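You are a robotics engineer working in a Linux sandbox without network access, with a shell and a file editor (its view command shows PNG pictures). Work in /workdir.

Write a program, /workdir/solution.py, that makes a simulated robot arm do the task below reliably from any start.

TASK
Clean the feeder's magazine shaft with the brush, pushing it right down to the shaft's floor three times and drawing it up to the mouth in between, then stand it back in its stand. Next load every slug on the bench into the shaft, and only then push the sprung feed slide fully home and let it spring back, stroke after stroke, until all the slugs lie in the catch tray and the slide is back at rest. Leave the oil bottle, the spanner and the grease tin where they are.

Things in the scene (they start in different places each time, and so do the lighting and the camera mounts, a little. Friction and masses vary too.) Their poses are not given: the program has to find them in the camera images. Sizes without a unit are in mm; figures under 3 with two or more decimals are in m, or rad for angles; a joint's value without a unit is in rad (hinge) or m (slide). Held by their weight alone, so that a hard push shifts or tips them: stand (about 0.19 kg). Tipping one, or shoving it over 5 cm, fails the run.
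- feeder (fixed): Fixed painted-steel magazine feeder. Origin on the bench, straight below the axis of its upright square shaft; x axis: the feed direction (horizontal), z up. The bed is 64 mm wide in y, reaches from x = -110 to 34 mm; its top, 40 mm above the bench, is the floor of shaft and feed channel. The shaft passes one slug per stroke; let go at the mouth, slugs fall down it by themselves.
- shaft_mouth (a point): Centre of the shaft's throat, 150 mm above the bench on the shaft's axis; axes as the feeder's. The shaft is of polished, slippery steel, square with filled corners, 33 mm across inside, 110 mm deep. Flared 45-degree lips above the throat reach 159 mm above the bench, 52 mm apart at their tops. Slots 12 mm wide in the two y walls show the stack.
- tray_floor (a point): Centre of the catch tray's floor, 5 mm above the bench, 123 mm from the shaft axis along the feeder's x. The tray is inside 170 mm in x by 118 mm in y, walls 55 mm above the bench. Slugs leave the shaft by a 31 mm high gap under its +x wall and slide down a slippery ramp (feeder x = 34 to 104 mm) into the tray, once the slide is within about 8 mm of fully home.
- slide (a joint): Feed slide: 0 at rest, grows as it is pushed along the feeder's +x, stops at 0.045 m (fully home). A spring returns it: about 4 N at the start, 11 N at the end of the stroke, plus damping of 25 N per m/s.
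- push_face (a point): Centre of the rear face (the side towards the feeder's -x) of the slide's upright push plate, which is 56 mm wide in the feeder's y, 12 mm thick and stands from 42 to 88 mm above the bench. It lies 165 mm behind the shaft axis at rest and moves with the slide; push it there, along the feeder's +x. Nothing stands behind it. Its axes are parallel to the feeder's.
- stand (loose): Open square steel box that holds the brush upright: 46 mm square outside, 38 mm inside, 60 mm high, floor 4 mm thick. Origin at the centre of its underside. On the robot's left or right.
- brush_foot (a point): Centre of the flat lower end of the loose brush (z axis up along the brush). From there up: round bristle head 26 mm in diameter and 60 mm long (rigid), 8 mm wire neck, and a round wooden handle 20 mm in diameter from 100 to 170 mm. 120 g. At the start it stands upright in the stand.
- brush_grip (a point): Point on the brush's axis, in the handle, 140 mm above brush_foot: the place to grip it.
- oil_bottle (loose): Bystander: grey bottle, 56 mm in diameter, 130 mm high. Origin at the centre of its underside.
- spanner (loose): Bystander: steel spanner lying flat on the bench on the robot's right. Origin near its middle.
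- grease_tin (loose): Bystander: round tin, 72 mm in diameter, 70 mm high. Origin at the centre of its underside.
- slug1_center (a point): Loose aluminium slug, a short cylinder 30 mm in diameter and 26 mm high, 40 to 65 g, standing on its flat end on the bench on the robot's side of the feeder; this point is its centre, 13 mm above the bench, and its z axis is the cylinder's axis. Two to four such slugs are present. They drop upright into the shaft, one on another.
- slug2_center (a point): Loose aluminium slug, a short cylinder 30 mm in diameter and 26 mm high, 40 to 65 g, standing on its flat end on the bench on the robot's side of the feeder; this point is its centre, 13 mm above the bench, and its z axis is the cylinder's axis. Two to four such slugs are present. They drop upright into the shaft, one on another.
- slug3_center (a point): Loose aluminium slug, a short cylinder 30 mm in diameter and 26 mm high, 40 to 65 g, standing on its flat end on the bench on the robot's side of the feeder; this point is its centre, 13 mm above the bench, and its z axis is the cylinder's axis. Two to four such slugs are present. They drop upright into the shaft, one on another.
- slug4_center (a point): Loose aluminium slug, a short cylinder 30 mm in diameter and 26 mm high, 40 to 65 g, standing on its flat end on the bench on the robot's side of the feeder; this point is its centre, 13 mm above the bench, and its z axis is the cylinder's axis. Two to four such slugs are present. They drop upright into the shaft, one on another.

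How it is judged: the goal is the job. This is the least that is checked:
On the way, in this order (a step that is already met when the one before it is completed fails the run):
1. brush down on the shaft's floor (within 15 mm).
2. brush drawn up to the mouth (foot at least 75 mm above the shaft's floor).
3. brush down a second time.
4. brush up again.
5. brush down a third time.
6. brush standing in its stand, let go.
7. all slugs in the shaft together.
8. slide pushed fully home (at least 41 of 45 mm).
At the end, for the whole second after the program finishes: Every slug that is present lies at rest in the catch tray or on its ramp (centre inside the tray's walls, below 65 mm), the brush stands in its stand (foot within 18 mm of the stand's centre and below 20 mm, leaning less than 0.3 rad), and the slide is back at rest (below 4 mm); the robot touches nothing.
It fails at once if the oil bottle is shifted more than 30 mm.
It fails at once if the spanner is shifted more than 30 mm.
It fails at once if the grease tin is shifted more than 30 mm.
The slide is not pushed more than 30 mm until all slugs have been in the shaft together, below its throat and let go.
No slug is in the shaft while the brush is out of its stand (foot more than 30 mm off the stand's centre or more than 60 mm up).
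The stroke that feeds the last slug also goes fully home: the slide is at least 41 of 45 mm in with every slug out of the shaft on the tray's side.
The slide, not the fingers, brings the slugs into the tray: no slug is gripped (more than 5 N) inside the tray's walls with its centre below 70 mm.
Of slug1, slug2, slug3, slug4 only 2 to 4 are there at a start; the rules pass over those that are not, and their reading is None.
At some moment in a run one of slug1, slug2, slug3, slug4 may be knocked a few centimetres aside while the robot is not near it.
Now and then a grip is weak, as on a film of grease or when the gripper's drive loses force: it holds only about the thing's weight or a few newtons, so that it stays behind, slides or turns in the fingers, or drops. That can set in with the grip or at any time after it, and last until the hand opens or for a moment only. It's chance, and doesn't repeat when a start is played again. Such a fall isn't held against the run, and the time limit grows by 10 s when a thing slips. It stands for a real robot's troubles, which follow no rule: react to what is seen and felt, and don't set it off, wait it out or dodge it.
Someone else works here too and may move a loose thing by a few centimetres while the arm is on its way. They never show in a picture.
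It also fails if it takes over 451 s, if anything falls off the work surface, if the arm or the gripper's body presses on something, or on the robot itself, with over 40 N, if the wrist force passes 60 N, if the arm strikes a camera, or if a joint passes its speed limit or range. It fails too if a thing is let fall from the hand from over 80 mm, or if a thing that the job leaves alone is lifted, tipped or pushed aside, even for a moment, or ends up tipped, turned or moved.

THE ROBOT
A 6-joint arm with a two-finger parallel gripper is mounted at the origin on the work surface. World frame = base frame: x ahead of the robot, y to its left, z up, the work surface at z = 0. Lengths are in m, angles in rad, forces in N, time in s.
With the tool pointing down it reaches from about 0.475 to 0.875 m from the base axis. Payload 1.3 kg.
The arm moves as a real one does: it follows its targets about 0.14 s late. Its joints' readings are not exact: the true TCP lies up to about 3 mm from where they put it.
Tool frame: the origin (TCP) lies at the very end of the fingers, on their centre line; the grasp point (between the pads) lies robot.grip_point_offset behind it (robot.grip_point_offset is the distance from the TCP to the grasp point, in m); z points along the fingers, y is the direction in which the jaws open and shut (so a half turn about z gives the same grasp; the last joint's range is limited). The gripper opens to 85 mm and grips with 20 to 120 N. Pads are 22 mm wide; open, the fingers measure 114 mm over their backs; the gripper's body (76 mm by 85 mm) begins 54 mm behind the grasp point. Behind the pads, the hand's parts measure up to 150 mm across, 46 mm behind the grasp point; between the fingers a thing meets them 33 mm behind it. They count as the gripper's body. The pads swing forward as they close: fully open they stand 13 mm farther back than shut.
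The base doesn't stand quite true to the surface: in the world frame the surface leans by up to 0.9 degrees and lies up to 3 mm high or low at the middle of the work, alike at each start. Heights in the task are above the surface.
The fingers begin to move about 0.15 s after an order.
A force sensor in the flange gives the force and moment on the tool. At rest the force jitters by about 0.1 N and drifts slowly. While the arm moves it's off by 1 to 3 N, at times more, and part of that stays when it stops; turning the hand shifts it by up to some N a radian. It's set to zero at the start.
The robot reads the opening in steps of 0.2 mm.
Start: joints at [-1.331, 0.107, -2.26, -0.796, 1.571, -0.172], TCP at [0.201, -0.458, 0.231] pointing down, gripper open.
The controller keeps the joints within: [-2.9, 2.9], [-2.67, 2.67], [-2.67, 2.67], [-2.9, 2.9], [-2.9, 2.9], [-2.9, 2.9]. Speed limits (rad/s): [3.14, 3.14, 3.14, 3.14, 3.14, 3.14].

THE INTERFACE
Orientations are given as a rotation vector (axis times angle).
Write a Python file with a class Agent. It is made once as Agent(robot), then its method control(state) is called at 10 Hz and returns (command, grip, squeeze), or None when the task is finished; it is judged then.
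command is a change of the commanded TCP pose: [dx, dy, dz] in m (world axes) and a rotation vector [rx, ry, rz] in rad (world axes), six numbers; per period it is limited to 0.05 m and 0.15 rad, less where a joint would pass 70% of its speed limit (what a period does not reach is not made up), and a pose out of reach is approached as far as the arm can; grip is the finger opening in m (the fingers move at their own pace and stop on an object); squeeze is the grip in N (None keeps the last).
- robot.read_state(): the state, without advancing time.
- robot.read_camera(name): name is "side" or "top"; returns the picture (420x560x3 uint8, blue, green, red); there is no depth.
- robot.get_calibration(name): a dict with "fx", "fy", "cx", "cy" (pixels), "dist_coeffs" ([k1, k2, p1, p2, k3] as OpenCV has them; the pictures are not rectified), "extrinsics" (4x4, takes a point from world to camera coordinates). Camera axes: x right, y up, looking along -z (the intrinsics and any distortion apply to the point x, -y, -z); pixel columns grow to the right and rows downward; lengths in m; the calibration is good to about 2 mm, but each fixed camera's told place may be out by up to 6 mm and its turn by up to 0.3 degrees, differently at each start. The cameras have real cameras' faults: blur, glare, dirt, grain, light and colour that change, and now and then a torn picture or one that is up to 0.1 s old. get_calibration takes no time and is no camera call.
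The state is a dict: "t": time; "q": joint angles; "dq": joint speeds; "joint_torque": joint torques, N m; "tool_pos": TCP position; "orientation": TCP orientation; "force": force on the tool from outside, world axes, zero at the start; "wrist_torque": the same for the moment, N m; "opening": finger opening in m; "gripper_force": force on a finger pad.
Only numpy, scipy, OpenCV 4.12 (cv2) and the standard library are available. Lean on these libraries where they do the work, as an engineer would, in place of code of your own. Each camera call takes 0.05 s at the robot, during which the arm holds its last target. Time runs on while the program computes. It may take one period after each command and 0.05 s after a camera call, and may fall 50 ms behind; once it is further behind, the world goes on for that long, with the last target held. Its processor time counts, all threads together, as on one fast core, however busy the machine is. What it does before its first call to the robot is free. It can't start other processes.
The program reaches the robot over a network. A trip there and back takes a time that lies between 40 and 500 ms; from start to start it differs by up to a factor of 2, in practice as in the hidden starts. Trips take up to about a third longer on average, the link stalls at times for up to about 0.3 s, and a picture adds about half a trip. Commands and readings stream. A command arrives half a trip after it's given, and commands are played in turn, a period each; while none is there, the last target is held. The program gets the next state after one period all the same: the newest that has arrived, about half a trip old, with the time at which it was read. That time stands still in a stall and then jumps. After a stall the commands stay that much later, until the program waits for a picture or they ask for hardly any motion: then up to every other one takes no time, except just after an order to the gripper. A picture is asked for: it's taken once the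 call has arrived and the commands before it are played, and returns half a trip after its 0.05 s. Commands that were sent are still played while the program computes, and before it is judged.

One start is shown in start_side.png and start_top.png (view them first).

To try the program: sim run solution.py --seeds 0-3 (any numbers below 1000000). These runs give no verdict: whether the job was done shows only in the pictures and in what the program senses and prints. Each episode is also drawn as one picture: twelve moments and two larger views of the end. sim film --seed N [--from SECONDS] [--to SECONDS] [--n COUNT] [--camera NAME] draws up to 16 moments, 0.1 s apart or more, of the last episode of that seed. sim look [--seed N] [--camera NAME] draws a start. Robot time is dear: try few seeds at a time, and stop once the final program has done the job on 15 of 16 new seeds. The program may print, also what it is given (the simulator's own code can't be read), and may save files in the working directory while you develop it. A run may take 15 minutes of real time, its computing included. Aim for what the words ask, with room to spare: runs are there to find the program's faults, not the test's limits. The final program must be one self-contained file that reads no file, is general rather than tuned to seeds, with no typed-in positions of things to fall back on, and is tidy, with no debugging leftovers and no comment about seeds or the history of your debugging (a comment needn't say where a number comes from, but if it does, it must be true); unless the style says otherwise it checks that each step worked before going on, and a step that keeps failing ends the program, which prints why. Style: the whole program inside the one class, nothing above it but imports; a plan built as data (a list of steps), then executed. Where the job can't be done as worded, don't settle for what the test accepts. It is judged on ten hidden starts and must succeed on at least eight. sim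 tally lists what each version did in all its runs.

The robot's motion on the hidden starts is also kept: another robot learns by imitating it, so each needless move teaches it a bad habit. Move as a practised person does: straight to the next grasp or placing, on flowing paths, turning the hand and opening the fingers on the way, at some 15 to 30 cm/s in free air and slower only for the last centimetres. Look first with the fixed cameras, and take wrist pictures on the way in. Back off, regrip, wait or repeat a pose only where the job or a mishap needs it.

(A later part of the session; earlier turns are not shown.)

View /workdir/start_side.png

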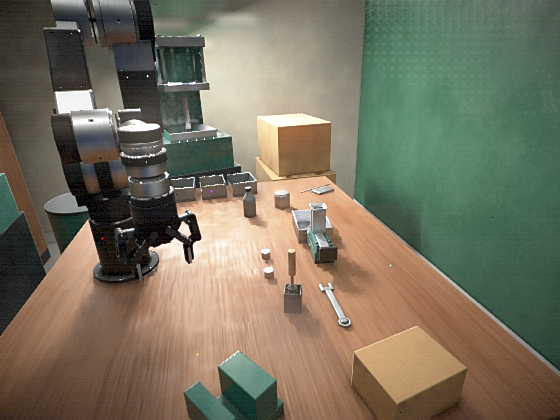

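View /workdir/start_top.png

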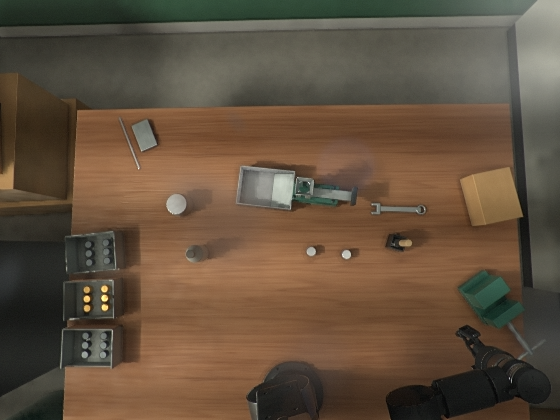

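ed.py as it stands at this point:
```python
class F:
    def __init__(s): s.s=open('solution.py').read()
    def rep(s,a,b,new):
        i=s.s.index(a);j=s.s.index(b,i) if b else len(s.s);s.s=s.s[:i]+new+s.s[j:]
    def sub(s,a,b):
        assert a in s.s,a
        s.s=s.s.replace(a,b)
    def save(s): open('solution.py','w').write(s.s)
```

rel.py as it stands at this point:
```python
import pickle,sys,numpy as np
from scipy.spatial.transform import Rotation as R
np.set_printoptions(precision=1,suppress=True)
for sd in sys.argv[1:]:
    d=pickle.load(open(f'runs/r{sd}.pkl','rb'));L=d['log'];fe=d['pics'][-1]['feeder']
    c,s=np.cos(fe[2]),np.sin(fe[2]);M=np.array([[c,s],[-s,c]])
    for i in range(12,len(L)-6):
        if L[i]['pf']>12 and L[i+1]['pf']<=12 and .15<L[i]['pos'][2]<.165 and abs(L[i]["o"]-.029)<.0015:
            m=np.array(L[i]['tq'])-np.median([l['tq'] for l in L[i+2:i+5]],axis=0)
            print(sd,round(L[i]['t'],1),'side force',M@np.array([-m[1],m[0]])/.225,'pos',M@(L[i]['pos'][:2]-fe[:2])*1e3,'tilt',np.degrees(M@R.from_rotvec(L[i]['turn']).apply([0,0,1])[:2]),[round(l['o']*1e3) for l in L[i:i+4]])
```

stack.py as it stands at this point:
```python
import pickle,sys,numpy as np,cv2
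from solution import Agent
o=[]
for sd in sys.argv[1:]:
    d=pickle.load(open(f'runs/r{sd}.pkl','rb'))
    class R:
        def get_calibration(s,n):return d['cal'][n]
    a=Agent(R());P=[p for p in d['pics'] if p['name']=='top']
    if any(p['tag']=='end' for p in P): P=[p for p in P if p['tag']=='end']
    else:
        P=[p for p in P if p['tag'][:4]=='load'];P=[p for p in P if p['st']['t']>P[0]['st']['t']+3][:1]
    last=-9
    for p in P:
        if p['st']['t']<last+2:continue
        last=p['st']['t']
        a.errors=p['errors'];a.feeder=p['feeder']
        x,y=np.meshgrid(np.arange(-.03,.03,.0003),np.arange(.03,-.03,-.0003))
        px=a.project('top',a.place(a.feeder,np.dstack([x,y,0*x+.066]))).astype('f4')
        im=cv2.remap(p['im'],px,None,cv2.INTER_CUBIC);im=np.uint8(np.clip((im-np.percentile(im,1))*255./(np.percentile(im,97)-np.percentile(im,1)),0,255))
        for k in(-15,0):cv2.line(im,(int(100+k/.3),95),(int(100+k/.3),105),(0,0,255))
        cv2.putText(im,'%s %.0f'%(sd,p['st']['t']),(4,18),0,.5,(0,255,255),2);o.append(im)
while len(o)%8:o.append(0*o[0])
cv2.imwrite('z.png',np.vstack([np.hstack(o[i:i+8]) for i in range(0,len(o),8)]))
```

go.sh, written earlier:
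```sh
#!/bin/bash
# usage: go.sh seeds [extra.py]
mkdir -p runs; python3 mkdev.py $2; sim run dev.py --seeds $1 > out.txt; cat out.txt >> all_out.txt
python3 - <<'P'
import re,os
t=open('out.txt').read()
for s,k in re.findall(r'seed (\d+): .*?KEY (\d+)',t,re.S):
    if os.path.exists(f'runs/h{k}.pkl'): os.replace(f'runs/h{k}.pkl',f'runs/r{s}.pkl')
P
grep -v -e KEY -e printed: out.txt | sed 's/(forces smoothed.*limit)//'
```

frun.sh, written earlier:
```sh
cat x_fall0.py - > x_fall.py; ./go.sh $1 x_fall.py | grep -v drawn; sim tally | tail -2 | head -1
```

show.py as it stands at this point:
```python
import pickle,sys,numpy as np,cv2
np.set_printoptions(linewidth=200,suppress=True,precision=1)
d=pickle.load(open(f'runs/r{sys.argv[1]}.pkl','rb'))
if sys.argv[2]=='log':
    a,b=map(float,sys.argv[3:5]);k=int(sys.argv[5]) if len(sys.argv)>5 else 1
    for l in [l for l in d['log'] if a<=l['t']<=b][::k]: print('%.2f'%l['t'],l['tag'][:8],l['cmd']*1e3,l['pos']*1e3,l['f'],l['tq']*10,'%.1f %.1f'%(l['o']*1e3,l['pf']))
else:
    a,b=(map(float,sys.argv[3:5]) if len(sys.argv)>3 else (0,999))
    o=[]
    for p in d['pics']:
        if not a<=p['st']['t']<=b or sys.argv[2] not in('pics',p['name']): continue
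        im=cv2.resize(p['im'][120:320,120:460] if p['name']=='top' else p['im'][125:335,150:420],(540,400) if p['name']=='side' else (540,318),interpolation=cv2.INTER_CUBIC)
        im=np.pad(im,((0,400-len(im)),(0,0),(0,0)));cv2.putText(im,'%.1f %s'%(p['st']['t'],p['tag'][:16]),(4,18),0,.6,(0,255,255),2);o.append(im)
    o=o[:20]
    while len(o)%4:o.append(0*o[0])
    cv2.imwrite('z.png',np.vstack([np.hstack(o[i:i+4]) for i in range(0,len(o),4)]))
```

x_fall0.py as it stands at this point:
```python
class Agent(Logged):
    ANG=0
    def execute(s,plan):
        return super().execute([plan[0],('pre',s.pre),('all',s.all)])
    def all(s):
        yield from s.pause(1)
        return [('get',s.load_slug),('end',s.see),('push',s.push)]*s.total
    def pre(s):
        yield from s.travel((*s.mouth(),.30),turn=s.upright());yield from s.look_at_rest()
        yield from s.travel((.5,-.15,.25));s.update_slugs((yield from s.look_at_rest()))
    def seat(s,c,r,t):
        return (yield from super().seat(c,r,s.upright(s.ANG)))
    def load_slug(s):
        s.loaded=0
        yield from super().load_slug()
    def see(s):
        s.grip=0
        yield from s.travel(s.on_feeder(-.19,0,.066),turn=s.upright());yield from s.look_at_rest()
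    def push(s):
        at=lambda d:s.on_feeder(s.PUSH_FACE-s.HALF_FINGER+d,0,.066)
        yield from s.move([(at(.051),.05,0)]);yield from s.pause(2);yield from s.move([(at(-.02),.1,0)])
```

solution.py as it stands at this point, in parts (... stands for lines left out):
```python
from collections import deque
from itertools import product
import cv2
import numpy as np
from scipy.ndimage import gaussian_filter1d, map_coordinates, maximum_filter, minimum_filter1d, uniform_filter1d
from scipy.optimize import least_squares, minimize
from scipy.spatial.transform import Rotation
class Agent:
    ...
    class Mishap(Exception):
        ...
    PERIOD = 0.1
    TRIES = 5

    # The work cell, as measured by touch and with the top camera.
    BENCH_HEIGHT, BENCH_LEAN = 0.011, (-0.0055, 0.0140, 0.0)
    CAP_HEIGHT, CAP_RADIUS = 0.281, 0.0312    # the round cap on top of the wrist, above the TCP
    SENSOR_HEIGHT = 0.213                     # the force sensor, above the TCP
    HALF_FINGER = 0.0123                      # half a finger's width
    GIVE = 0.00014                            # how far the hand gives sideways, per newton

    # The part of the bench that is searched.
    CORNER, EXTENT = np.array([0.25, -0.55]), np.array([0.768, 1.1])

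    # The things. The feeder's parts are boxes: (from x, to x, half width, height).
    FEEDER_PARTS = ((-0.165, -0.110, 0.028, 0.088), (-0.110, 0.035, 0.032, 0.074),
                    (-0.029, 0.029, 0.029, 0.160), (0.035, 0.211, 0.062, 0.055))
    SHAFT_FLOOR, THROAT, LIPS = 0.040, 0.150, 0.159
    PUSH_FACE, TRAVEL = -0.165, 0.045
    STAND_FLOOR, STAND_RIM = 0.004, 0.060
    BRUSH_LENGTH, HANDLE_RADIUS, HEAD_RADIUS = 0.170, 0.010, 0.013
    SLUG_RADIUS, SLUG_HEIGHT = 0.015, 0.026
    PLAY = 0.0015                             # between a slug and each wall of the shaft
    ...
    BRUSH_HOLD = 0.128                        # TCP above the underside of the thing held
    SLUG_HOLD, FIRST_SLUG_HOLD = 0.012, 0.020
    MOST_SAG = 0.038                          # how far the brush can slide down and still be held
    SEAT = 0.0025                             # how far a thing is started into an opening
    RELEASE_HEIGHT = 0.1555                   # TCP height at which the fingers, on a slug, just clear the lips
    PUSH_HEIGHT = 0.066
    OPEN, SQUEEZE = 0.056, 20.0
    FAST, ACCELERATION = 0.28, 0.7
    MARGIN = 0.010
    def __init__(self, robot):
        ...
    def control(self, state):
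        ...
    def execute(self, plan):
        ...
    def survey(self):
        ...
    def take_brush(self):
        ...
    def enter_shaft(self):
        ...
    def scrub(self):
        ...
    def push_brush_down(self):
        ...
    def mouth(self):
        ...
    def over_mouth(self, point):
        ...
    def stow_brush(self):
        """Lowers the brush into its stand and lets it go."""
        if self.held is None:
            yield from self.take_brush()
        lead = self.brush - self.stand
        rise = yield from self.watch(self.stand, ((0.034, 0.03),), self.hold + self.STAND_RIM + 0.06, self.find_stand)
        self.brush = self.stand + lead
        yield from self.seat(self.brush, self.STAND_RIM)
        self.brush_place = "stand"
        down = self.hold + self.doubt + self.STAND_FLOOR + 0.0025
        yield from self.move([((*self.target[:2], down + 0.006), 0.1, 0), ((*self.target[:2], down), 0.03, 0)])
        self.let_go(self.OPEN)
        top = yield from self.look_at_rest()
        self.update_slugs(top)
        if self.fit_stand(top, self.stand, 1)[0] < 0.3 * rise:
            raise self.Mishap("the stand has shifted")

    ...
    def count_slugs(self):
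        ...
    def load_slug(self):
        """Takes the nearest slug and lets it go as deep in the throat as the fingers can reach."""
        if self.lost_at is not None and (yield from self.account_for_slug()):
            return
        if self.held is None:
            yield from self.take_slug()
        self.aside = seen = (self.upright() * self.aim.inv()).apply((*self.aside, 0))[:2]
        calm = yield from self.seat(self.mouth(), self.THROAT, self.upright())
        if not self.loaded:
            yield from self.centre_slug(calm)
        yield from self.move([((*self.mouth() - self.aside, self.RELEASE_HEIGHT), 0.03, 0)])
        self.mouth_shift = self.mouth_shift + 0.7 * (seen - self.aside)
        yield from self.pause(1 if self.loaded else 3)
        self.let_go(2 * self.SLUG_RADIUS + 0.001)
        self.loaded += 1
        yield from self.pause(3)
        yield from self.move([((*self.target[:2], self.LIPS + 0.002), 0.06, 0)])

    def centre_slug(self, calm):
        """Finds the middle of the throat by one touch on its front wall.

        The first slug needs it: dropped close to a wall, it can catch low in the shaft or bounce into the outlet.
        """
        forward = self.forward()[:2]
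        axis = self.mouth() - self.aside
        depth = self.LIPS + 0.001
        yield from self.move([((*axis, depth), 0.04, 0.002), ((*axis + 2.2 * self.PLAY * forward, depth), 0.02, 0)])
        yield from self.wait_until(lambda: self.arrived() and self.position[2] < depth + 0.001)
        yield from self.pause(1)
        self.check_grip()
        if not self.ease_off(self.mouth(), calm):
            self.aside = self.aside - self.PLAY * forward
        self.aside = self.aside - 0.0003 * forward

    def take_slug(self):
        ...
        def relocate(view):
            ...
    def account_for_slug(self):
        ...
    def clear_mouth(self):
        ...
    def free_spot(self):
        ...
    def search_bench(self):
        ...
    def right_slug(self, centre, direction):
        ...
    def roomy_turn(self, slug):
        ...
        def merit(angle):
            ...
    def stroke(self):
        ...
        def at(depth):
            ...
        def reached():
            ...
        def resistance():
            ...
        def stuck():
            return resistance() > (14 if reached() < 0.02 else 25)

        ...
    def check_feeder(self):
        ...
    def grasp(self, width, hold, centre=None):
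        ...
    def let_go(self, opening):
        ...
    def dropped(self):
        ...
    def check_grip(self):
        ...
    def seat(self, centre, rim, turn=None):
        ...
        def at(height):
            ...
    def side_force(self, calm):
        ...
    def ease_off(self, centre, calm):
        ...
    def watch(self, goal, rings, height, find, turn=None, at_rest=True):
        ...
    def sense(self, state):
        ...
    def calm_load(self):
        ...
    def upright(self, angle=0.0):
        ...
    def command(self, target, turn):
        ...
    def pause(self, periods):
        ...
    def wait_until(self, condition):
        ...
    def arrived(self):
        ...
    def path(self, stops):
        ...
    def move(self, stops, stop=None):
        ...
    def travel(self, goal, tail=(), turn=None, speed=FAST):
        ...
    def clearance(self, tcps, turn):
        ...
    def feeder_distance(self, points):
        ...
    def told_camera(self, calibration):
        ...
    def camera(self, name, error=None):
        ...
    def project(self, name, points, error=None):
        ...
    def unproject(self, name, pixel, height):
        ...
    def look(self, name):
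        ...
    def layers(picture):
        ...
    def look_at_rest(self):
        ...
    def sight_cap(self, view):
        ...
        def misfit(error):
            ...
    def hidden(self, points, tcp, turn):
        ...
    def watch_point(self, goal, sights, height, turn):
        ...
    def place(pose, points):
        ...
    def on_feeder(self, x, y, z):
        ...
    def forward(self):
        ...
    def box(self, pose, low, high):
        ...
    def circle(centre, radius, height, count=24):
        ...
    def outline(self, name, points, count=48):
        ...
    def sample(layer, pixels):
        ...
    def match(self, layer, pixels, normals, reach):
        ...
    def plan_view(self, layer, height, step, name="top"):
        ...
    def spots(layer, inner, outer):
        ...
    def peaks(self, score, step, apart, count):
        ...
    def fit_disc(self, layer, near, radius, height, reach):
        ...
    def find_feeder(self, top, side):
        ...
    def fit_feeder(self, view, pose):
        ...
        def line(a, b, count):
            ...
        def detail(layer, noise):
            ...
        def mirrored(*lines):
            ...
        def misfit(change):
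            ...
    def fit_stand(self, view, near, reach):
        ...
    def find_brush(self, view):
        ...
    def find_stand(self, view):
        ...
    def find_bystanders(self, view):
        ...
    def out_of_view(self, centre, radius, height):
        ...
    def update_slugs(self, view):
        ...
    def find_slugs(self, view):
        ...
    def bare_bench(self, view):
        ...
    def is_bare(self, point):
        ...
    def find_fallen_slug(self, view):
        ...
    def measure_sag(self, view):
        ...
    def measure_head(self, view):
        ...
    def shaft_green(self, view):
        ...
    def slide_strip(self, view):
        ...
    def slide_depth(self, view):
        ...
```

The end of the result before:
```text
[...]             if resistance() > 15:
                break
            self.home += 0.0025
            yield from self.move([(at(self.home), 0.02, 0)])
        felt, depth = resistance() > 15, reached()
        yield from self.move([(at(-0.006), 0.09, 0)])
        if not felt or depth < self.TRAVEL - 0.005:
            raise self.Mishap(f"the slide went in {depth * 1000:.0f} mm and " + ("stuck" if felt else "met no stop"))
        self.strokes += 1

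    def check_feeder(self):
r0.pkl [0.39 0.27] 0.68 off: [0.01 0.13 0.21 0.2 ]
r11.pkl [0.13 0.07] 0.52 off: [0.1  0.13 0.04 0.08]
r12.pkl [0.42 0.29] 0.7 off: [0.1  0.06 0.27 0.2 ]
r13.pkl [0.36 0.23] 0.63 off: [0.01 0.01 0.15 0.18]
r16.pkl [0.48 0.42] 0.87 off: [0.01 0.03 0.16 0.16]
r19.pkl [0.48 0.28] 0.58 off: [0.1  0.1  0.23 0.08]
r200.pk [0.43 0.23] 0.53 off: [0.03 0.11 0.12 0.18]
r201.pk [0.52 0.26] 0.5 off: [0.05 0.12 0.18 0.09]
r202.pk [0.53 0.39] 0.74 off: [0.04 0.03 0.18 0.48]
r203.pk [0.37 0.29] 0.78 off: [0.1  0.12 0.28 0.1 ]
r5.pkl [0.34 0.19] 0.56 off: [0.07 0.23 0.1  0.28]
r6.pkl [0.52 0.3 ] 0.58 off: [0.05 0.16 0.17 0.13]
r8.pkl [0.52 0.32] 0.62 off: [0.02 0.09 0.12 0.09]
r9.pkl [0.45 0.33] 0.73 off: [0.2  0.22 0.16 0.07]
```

```bash
cd /workdir && python3 - <<'E'
from ed import F
f=F()
f.sub("(14 if reached() < 0.02 else 25)","(14 if not self.strokes and reached() < 0.012 else 25)")
f.sub("< 0.3 * rise","< 0.2 * rise")
f.save()
E
cat > x_c.py <<'E'
class Agent(Logged):
    def ease_off(s,c,calm):
        a=s.aside.copy();r=super().ease_off(c,calm);fr=lambda v:(s.place((0,0,-s.feeder[2]),(*v,0))[:2]).round(1)
        if s.held>.025 and (r or not s.loaded):print('%.1f'%s.time,'F',fr(s.side_force(calm)),'move',fr((a-s.aside)*1e3))
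        return r
E
./go.sh 501,502,504,409 x_c.py | grep -v drawn; sim tally | tail -2|head -1; python3 rel.py 501 502 504 409; python3 stack.py 501 502 504 409
```

View /workdir/z.png

```text
seed 501: ran (77.37 s, 1.08 s of it while the program computed)
  peaks : {'wrist_N': 25.21, 'joint_speed': 0.36}; upsets: ['slug3 knocked at 11.9 s']
    37.5 s, load a slug: it has slipped out of the fingers.
    45.2 F [ 0.2 -5.6] move [-0.2 -1.7]
    46.3 F [-2.   0.2] move [0.9 0.9]
    54.2 F [-0.1 -0.7] move [-0.1 -1.6]
    Done after 75.8 s: shaft brushed, 3 slugs fed into the tray.
seed 502: ran (80.16 s, 1.01 s of it while the program computed)
  peaks : {'wrist_N': 34.01, 'joint_speed': 0.41}; upsets: ['slug1 was moved 20 mm at 3.2 s', 'slug1 knocked at 48.8 s']
    34.5 s, load a slug: it has slipped out of the fingers.
    40.5 F [-0.   0.1] move [0. 0.]
    41.5 F [-1.2 -0. ] move [0.9 0.2]
    Done after 78.7 s: shaft brushed, 4 slugs fed into the tray.
seed 504: ran (56.03 s, 0.8 s of it while the program computed)
  peaks : {'wrist_N': 38.54, 'joint_speed': 0.38}; upsets: ['slug1 knocked at 50.0 s']
    35.4 F [-0.1  0.1] move [0. 0.]
    36.5 F [-3.5 -0.3] move [ 0.2 -0.2]
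    Done after 54.6 s: shaft brushed, 2 slugs fed into the tray.
seed 409: ran (59.05 s, 0.68 s of it while the program computed)
  peaks : {'wrist_N': 29.04, 'joint_speed': 0.37}
    38.1 F [-0.1 -1.9] move [ 0.1 -2. ]
    39.1 F [-2.6 -0.5] move [0.8 0.4]
    Done after 57.6 s: shaft brushed, 2 slugs fed into the tray.
4 run
version 49, dev.py: 4 runs, on seeds 409,501-502,504; peak wrist force 38 N, highest fall 68 mm, largest shift of a thing to be left alone 0 mm
501 47.5 side force [-0.9  0.9] pos [ 3.2 -2.6] tilt [ 0.1 -0. ] [28, 31, 31, 31]
501 55.1 side force [-0.   0.5] pos [ 1. -3.] tilt [-0.  0.] [29, 31, 31, 31]
501 63.1 side force [-0.   0.6] pos [ 1.6 -2.9] tilt [-0.  0.] [29, 31, 31, 31]
502 42.6 side force [-0.1  0.4] pos [2.6 0.3] tilt [0.1 0. ] [28, 31, 31, 31]
502 49.9 side force [0.  0.3] pos [0.6 0.1] tilt [-0. -0.] [29, 31, 31, 31]
502 57.1 side force [0.1 0.3] pos [1.3 0.1] tilt [-0. -0.] [29, 31, 31, 31]
502 64.2 side force [0.1 0.2] pos [1.5 0.1] tilt [-0.  0.] [29, 31, 31, 31]
504 37.5 side force [-1.8  1.3] pos [ 1.2 -0.2] tilt [0.1 0. ] [28, 31, 31, 31]
504 44.9 side force [0.1 0.5] pos [ 0.5 -0.3] tilt [ 0. -0.] [29, 31, 31, 31]
409 40.2 side force [-1.2  0.6] pos [ 2.6 -1.6] tilt [0.1 0. ] [28, 31, 31, 31]
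409 47.8 side force [0.1 1. ] pos [ 0.7 -1.3] tilt [-0. -0.] [29, 31, 31, 31]
```

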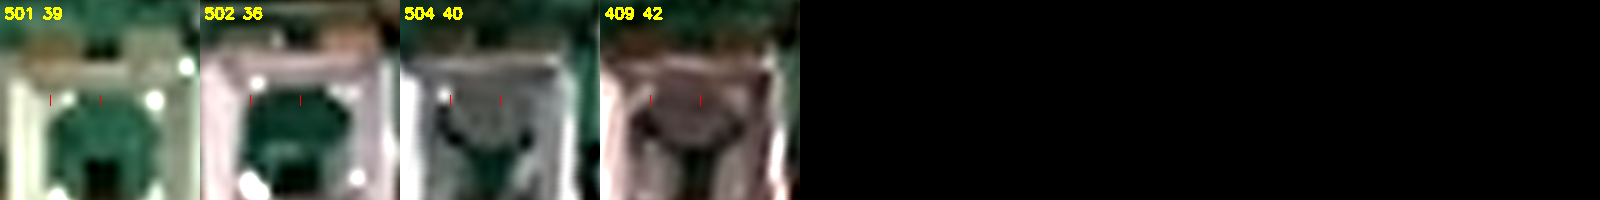

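```bash
cd /workdir && cat > fl.py <<'E'
import pickle,sys,numpy as np
np.set_printoptions(precision=1,suppress=True,linewidth=200)
d=pickle.load(open(f'runs/r{sys.argv[1]}.pkl','rb'));fe=d['pics'][-1]['feeder'];c,s=np.cos(fe[2]),np.sin(fe[2]);M=np.array([[c,s,0],[-s,c,0],[0,0,1]]);o=np.r_[fe[:2],0]
for l in d['log']:
    if float(sys.argv[2])<l['t']<float(sys.argv[3]):print('%.2f'%l['t'],M@(l['cmd']-o)*1e3,M@(l['pos']-o)*1e3,M@l['f'],(M@np.array([-l['tq'][1],l['tq'][0],0]))[:2]/.233,round(l['o']*1e3,1))
E
python3 fl.py 504 35 38.2; python3 fl.py 502 40.3 43; python3 plot.py 502,504 30 80 f; sed -i "s/P=\[p for p in P if p\['tag'\]\[:4\]=='load'\];.*/t0=next(l['t'] for l in d['log'] if abs(l['grip']-.031)<1e-5);P=[p for p in P if p['st']['t']>t0][:1]/" stack.py; cp z.png z2.png; python3 stack.py 501 502 504 409
```

View /workdir/z2.png

View /workdir/z.png

```text
35.04 [ -0.3   0.  167.5] [  0.1   2.5 175.4] [-0.1 -0.1 -1.5] [ 0. -0.] 28.4
35.15 [ -0.3   0.  167.5] [ -0.3   0.9 172.4] [-0.4  0.1 -0.4] [ 0.1 -0.1] 28.4
35.25 [ -0.3   0.  167.5] [ -0.5   0.  170.6] [-0.1 -0.4  0.2] [ 0.  -0.1] 28.4
35.35 [ -0.3   0.  167.5] [ -0.4   0.2 168.2] [-0.2  0.2 -0.6] [0.1 0. ] 28.4
35.44 [ -0.3   0.  165.2] [ -0.3   0.3 167.4] [-0.   0.5 -0. ] [0. 0.] 28.4
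35.56 [ -0.3   0.  161.7] [ -0.4  -0.  167.7] [-0.3  0.1  0.2] [ 0. -0.] 28.4
35.66 [  1.8   0.  160. ] [ -0.4   0.  167.6] [-0.2  0.4 -0.1] [0.1 0. ] 28.4
35.76 [  3.   0. 160.] [ -0.3   0.1 167.4] [-0.1  0.6 -0. ] [0. 0.] 28.4
35.86 [  3.   0. 160.] [ -0.2   0.1 167.3] [-0.2  0.4 -0.1] [ 0. -0.] 28.4
35.94 [  3.   0. 160.] [ -0.2  -0.1 167.3] [-0.2  0.2  0.2] [0.1 0. ] 28.4
36.06 [  3.   0. 160.] [ -0.3  -0.3 165.4] [-0.1 -0.1  1.1] [ 0. -0.] 28.4
36.16 [  3.   0. 160.] [  0.    0.3 161.7] [ 0.3 -0.6 -0.2] [-0.1  0. ] 28.4
36.24 [  3.   0. 160.] [  1.    0.3 159.9] [-1.6 -1.8 -0.3] [-1.3 -1.1] 28.4
36.34 [  3.   0. 160.] [  1.7   0.  159.9] [-3.1 -0.1  0.4] [-2.7 -0.2] 28.4
36.46 [  2.2  -0.1 158.7] [  1.9  -0.  160. ] [-3.9 -0.2  0.8] [-3.4 -0.3] 28.4
36.56 [  1.   -0.1 156.8] [  1.9  -0.  160. ] [-4.3 -0.4  0.9] [-3.7 -0.6] 28.4
36.66 [  0.2  -0.2 155.5] [  2.1  -0.  160. ] [-4.8 -0.4  1. ] [-4.1 -0.5] 28.4
36.75 [  0.2  -0.2 155.5] [  2.2  -0.  160. ] [-5.4 -0.3  1.1] [-4.5 -0.5] 28.4
36.84 [  0.2  -0.2 155.5] [  2.2  -0.  160. ] [-5.7 -0.4  1.3] [-4.7 -0.6] 28.4
36.96 [  0.2  -0.2 155.5] [  2.2  -0.  160. ] [-5.6  0.3  1.1] [-4.7 -0.2] 28.4
37.06 [  0.2  -0.2 155.5] [  2.1  -0.3 159.3] [-5.6  0.6  1.2] [-4.7  0.1] 28.4
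37.16 [  0.2  -0.2 155.5] [  1.7  -0.2 157.4] [-4.4  0.2  0.9] [-4.  -0.1] 28.4
37.26 [  0.2  -0.2 155.5] [  1.3  -0.  155.5] [-3.9 -0.2  0. ] [-3.2 -0.6] 28.4
37.34 [  0.2  -0.2 158.2] [  1.3  -0.2 155.3] [-2.9  0.2  1.5] [-2.5 -0.1] 28.4
37.45 [  0.2  -0.2 161. ] [  1.3  -0.2 155.3] [-1.9 -0.   0.9] [-1.9 -0.2] 28.4
37.55 [  0.2  -0.2 164.3] [  1.2  -0.2 155.3] [-1.7 -0.1  0.9] [-1.4 -0.4] 28.4
37.66 [ -0.6   2.1 173.4] [  1.4  -0.6 155.7] [-0.3 -0.5  1.8] [-0.2 -1. ] 31.0
37.74 [ -3.7  10.7 178.9] [  1.4  -0.6 155.6] [ 0.3 -1.6  2.2] [ 0.2 -1.7] 31.0
37.85 [ -9.2  26.1 177.5] [  1.3  -0.6 155.6] [ 0.6 -1.6  1.9] [ 0.8 -1.4] 31.0
37.94 [-16.9  47.6 174.7] [  1.   -0.  156.2] [ 0.1 -2.3  1.5] [ 0.3 -2.3] 31.0
38.06 [-26.   72.8 171.3] [  0.7   1.4 158.2] [-0.  -0.1 -0.5] [ 0.1 -0. ] 31.0
38.16 [-35.1  98.1 168. ] [  0.4   1.7 162.6] [ 0.2  0.1 -0.9] [ 0.1 -0.1] 39.4
40.35 [  0.4   0.  167.5] [  0.6   0.  169.7] [ 1.  -0.3  0.2] [ 0.1 -0. ] 28.4
40.45 [  0.4   0.  167.5] [  0.6   0.4 167.6] [ 1.2 -0.4 -0.5] [ 0.2 -0. ] 28.4
40.53 [  0.4   0.  165.2] [  0.5   0.2 167.5] [ 1.1 -0.6 -0.2] [ 0.1 -0.1] 28.4
40.65 [  0.4   0.  161.7] [  0.5   0.1 167.6] [ 1.2 -0.5  0.1] [ 0.1 -0. ] 28.4
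40.75 [  2.5   0.  160. ] [  0.5   0.1 167.6] [ 1.2 -0.2  0. ] [ 0.1 -0. ] 28.4
40.84 [  3.7   0.  160. ] [  0.5   0.1 167.4] [ 0.8 -0.7  0.2] [0.1 0. ] 28.4
40.93 [  3.7   0.  160. ] [  0.5   0.1 167.3] [ 1.2 -0.5 -0.2] [ 0.2 -0.1] 28.4
41.05 [  3.7   0.  160. ] [  0.5  -0.1 167. ] [ 1.1 -0.7  0.2] [ 0.2 -0. ] 28.4
41.13 [  3.7   0.  160. ] [  0.5  -0.1 165. ] [ 1.2 -1.   0.2] [ 0.1 -0.1] 28.4
41.25 [  3.7   0.  160. ] [  0.6   0.5 160.9] [ 0.8 -0.2 -1.1] [ 0.1 -0. ] 28.4
41.36 [  3.7   0.  160. ] [  2.    0.7 159.1] [ 0.9 -0.8 -0.8] [ 0.2 -0. ] 28.4
41.45 [  3.7   0.  160. ] [  2.9   0.3 159.6] [ 0.  -0.2 -0.3] [-0.6  0. ] 28.4
41.55 [  3.1   0.1 158.7] [  3.    0.3 159.5] [-0.9 -0.3 -0.3] [-1.1 -0.1] 28.4
41.65 [  2.2   0.2 156.8] [  3.1   0.2 159.6] [-1.2 -0.4 -0.5] [-1.3  0. ] 28.4
41.74 [  1.6   0.2 155.5] [  3.1   0.2 159.6] [-1.3 -0.4 -0.3] [-1.5  0.1] 28.4
41.85 [  1.6   0.2 155.5] [  3.2   0.2 159.6] [-1.5 -0.5 -0.2] [-1.7  0. ] 28.4
41.96 [  1.6   0.2 155.5] [  3.2   0.2 159.6] [-1.6 -0.2 -0.2] [-1.8 -0. ] 28.4
42.05 [  1.6   0.2 155.5] [  3.3   0.1 159.7] [-1.8  0.1 -0.3] [-1.9  0.3] 28.4
42.15 [  1.6   0.2 155.5] [  3.3  -0.3 159. ] [-1.7 -0.1  0.6] [-2.2 -0.1] 28.4
42.24 [  1.6   0.2 155.5] [  3.    0.1 156.9] [-1.5  0.  -0.3] [-1.6 -0.1] 28.4
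42.34 [  1.6   0.2 155.5] [  2.8   0.4 155.4] [ 0.1 -0.9  0.7] [-0.5 -0.4] 28.4
42.45 [  1.6   0.2 158.2] [  2.7   0.3 155.4] [ 0.5 -0.8  0.5] [ 0.  -0.4] 28.4
42.55 [  1.6   0.2 161. ] [  2.7   0.3 155.3] [ 1.1 -0.8  0.6] [ 0.2 -0.5] 28.4
42.65 [  1.6   0.3 164.4] [  2.6   0.3 155.3] [ 1.5 -1.3  0.4] [ 0.5 -0.7] 28.4
42.74 [  1.8   2.8 173.6] [  2.3  -0.  155.8] [ 1.  -1.8  1.2] [ 0.4 -1.6] 31.0
42.86 [  2.5  12.1 178.3] [  2.1  -0.1 155.8] [ 1.3 -1.5  1.2] [ 0.6 -1. ] 31.0
42.95 [  3.6  28.6 176. ] [  2.1   0.  155.8] [ 1.6 -2.7  0.8] [ 0.6 -2.2] 31.0
```

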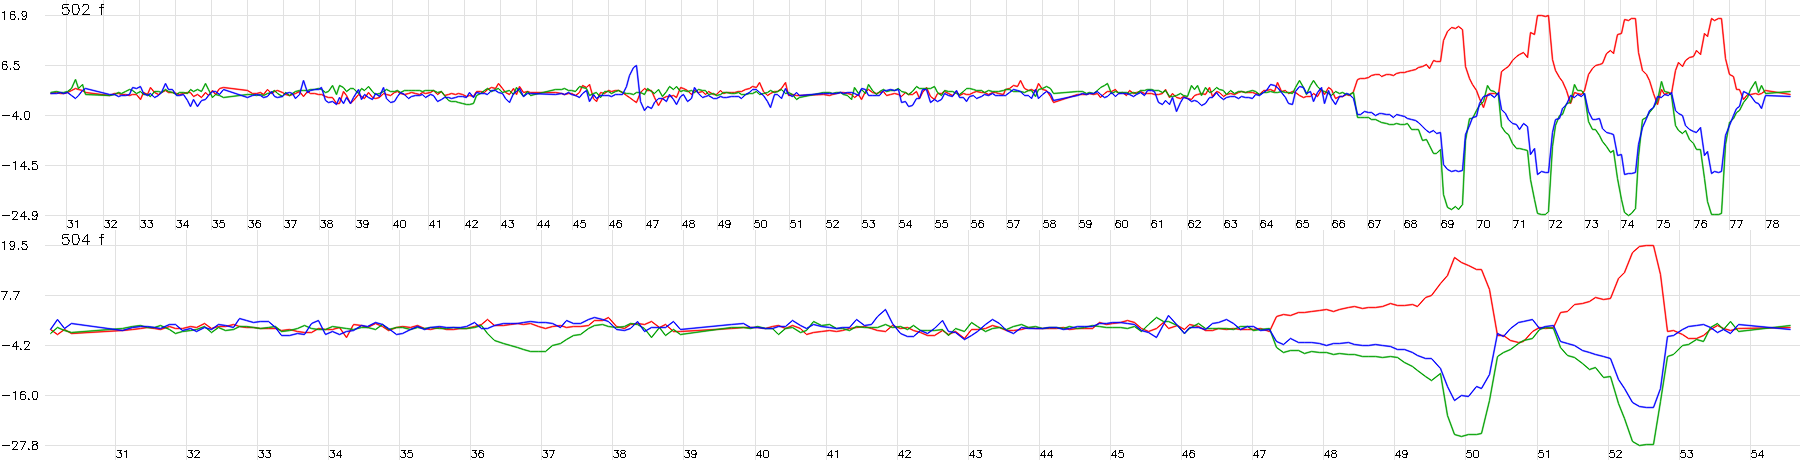

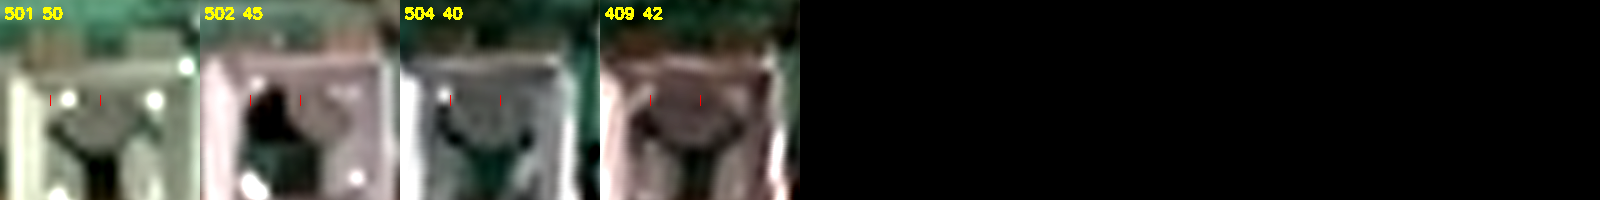

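```bash
cd /workdir && python3 - <<'E'
from ed import F
f=F()
f.sub("    GIVE = 0.00014                            # how far the hand gives sideways, per newton\n","    GIVE = 0.0003                             # how far the hand gives sideways, per newton\n    BACKLASH = 0.0006                         # allowed for the arm's lag when it reverses\n")
f.sub("self.aside = self.aside - 0.0003 * forward","self.aside = self.aside + self.BACKLASH * forward")
f.sub("1 if self.loaded else 3","1 if self.loaded else 4")
f.save()
E
python3 - <<'E'
s=open('/workdir/x_fall0.py').read()
s=s.replace("        yield from super().seat","        return (yield from super().seat")
open('/workdir/x_fall0.py','w').write(s)
E
bash frun.sh 502,505,406,410 < x_g.py; python3 rel.py 502 505 406 410;  python3 stack.py 502 505 406 410
```

View /workdir/z.png

```text
seed 502: ran (71.09 s, 0.78 s of it while the program computed)
  peaks : {'wrist_N': 21.55, 'joint_speed': 0.41}; upsets: ['slug1 was moved 20 mm at 7.5 s', 'slug1 knocked at 48.8 s']
    push 0 False 6.6
    push 0 False 7.0
    push 0 False 8.1
    push 0 False 7.1
    Done after 69.4 s: shaft brushed, 1 slugs fed into the tray.
seed 505: ran (73.74 s, 0.85 s of it while the program computed)
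  peaks : {'wrist_N': 25.67, 'joint_speed': 0.36}; upsets: ['slug4 knocked at 23.6 s']
    push 0 False 6.7
    push 0 False 7.2
    push 0 False 7.4
    push 0 False 7.1
    Done after 72.0 s: shaft brushed, 1 slugs fed into the tray.
seed 406: ran (72.03 s, 0.73 s of it while the program computed)
  peaks : {'wrist_N': 15.02, 'joint_speed': 0.42}; upsets: ['slug4 knocked at 22.4 s']
    push 0 False 7.0
    push 0 False 7.0
    push 0 False 7.2
    push 0 False 6.8
    Done after 70.4 s: shaft brushed, 1 slugs fed into the tray.
seed 410: ran (76.62 s, 0.78 s of it while the program computed)
  peaks : {'wrist_N': 15.65, 'joint_speed': 0.35}; upsets: ['slug1 knocked at 55.1 s']
    12.3 s, get: it has slipped out of the fingers.
    push 0 False 7.0
    push 0 False 7.1
    push 0 False 6.8
    push 0 False 6.8
    Done after 74.9 s: shaft brushed, 1 slugs fed into the tray.
4 run
version 50, dev.py: 4 runs, on seeds 406,410,502,505; peak wrist force 26 N, highest fall 77 mm, largest shift of a thing to be left alone 0 mm
502 15.8 side force [ 0.  -1.7] pos [0.5 0.1] tilt [0. 0.] [28, 31, 31, 31]
502 31.1 side force [-0.   0.1] pos [1.  0.6] tilt [0.1 0. ] [28, 31, 31, 31]
502 46.5 side force [-0.   0.2] pos [0.7 0.9] tilt [0.1 0. ] [28, 31, 31, 31]
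502 62.8 side force [0.2 1. ] pos [0.4 1.2] tilt [ 0.1 -0. ] [28, 31, 31, 31]
505 16.7 side force [0.  0.1] pos [-0.6 -1.7] tilt [ 0. -0.] [28, 31, 31, 31]
505 32.6 side force [0.2 0.1] pos [-0.  -1.7] tilt [0.1 0. ] [28, 31, 31, 31]
505 48.6 side force [-0.2 -0.3] pos [-0.8 -1.4] tilt [ 0.1 -0. ] [29, 31, 31, 31]
505 65.3 side force [0.3 0.3] pos [-0.4 -1.5] tilt [0.1 0. ] [28, 31, 31, 31]
406 15.7 side force [0.1 0. ] pos [ 0.3 -0.5] tilt [0.  0.1] [28, 31, 31, 31]
406 31.1 side force [0.1 0.2] pos [ 1.3 -0.3] tilt [0.1 0. ] [28, 31, 31, 31]
406 46.9 side force [0.2 0.7] pos [ 0.7 -0.2] tilt [ 0.1 -0. ] [28, 31, 31, 31]
406 63.7 side force [0.1 0.9] pos [ 0.2 -0.1] tilt [ 0.1 -0. ] [28, 31, 31, 31]
410 20.4 side force [ 0. -0.] pos [ 1.3 -0.7] tilt [0.1 0. ] [28, 29, 31, 31]
410 36.0 side force [ 0.1 -0.3] pos [ 1.  -0.1] tilt [0.1 0. ] [29, 31, 31, 31]
410 51.7 side force [0.3 0.5] pos [ 1.1 -0. ] tilt [ 0.1 -0. ] [28, 30, 31, 31]
410 68.0 side force [0.2 0.4] pos [ 1.1 -0.5] tilt [0.1 0. ] [28, 31, 31, 31]
```

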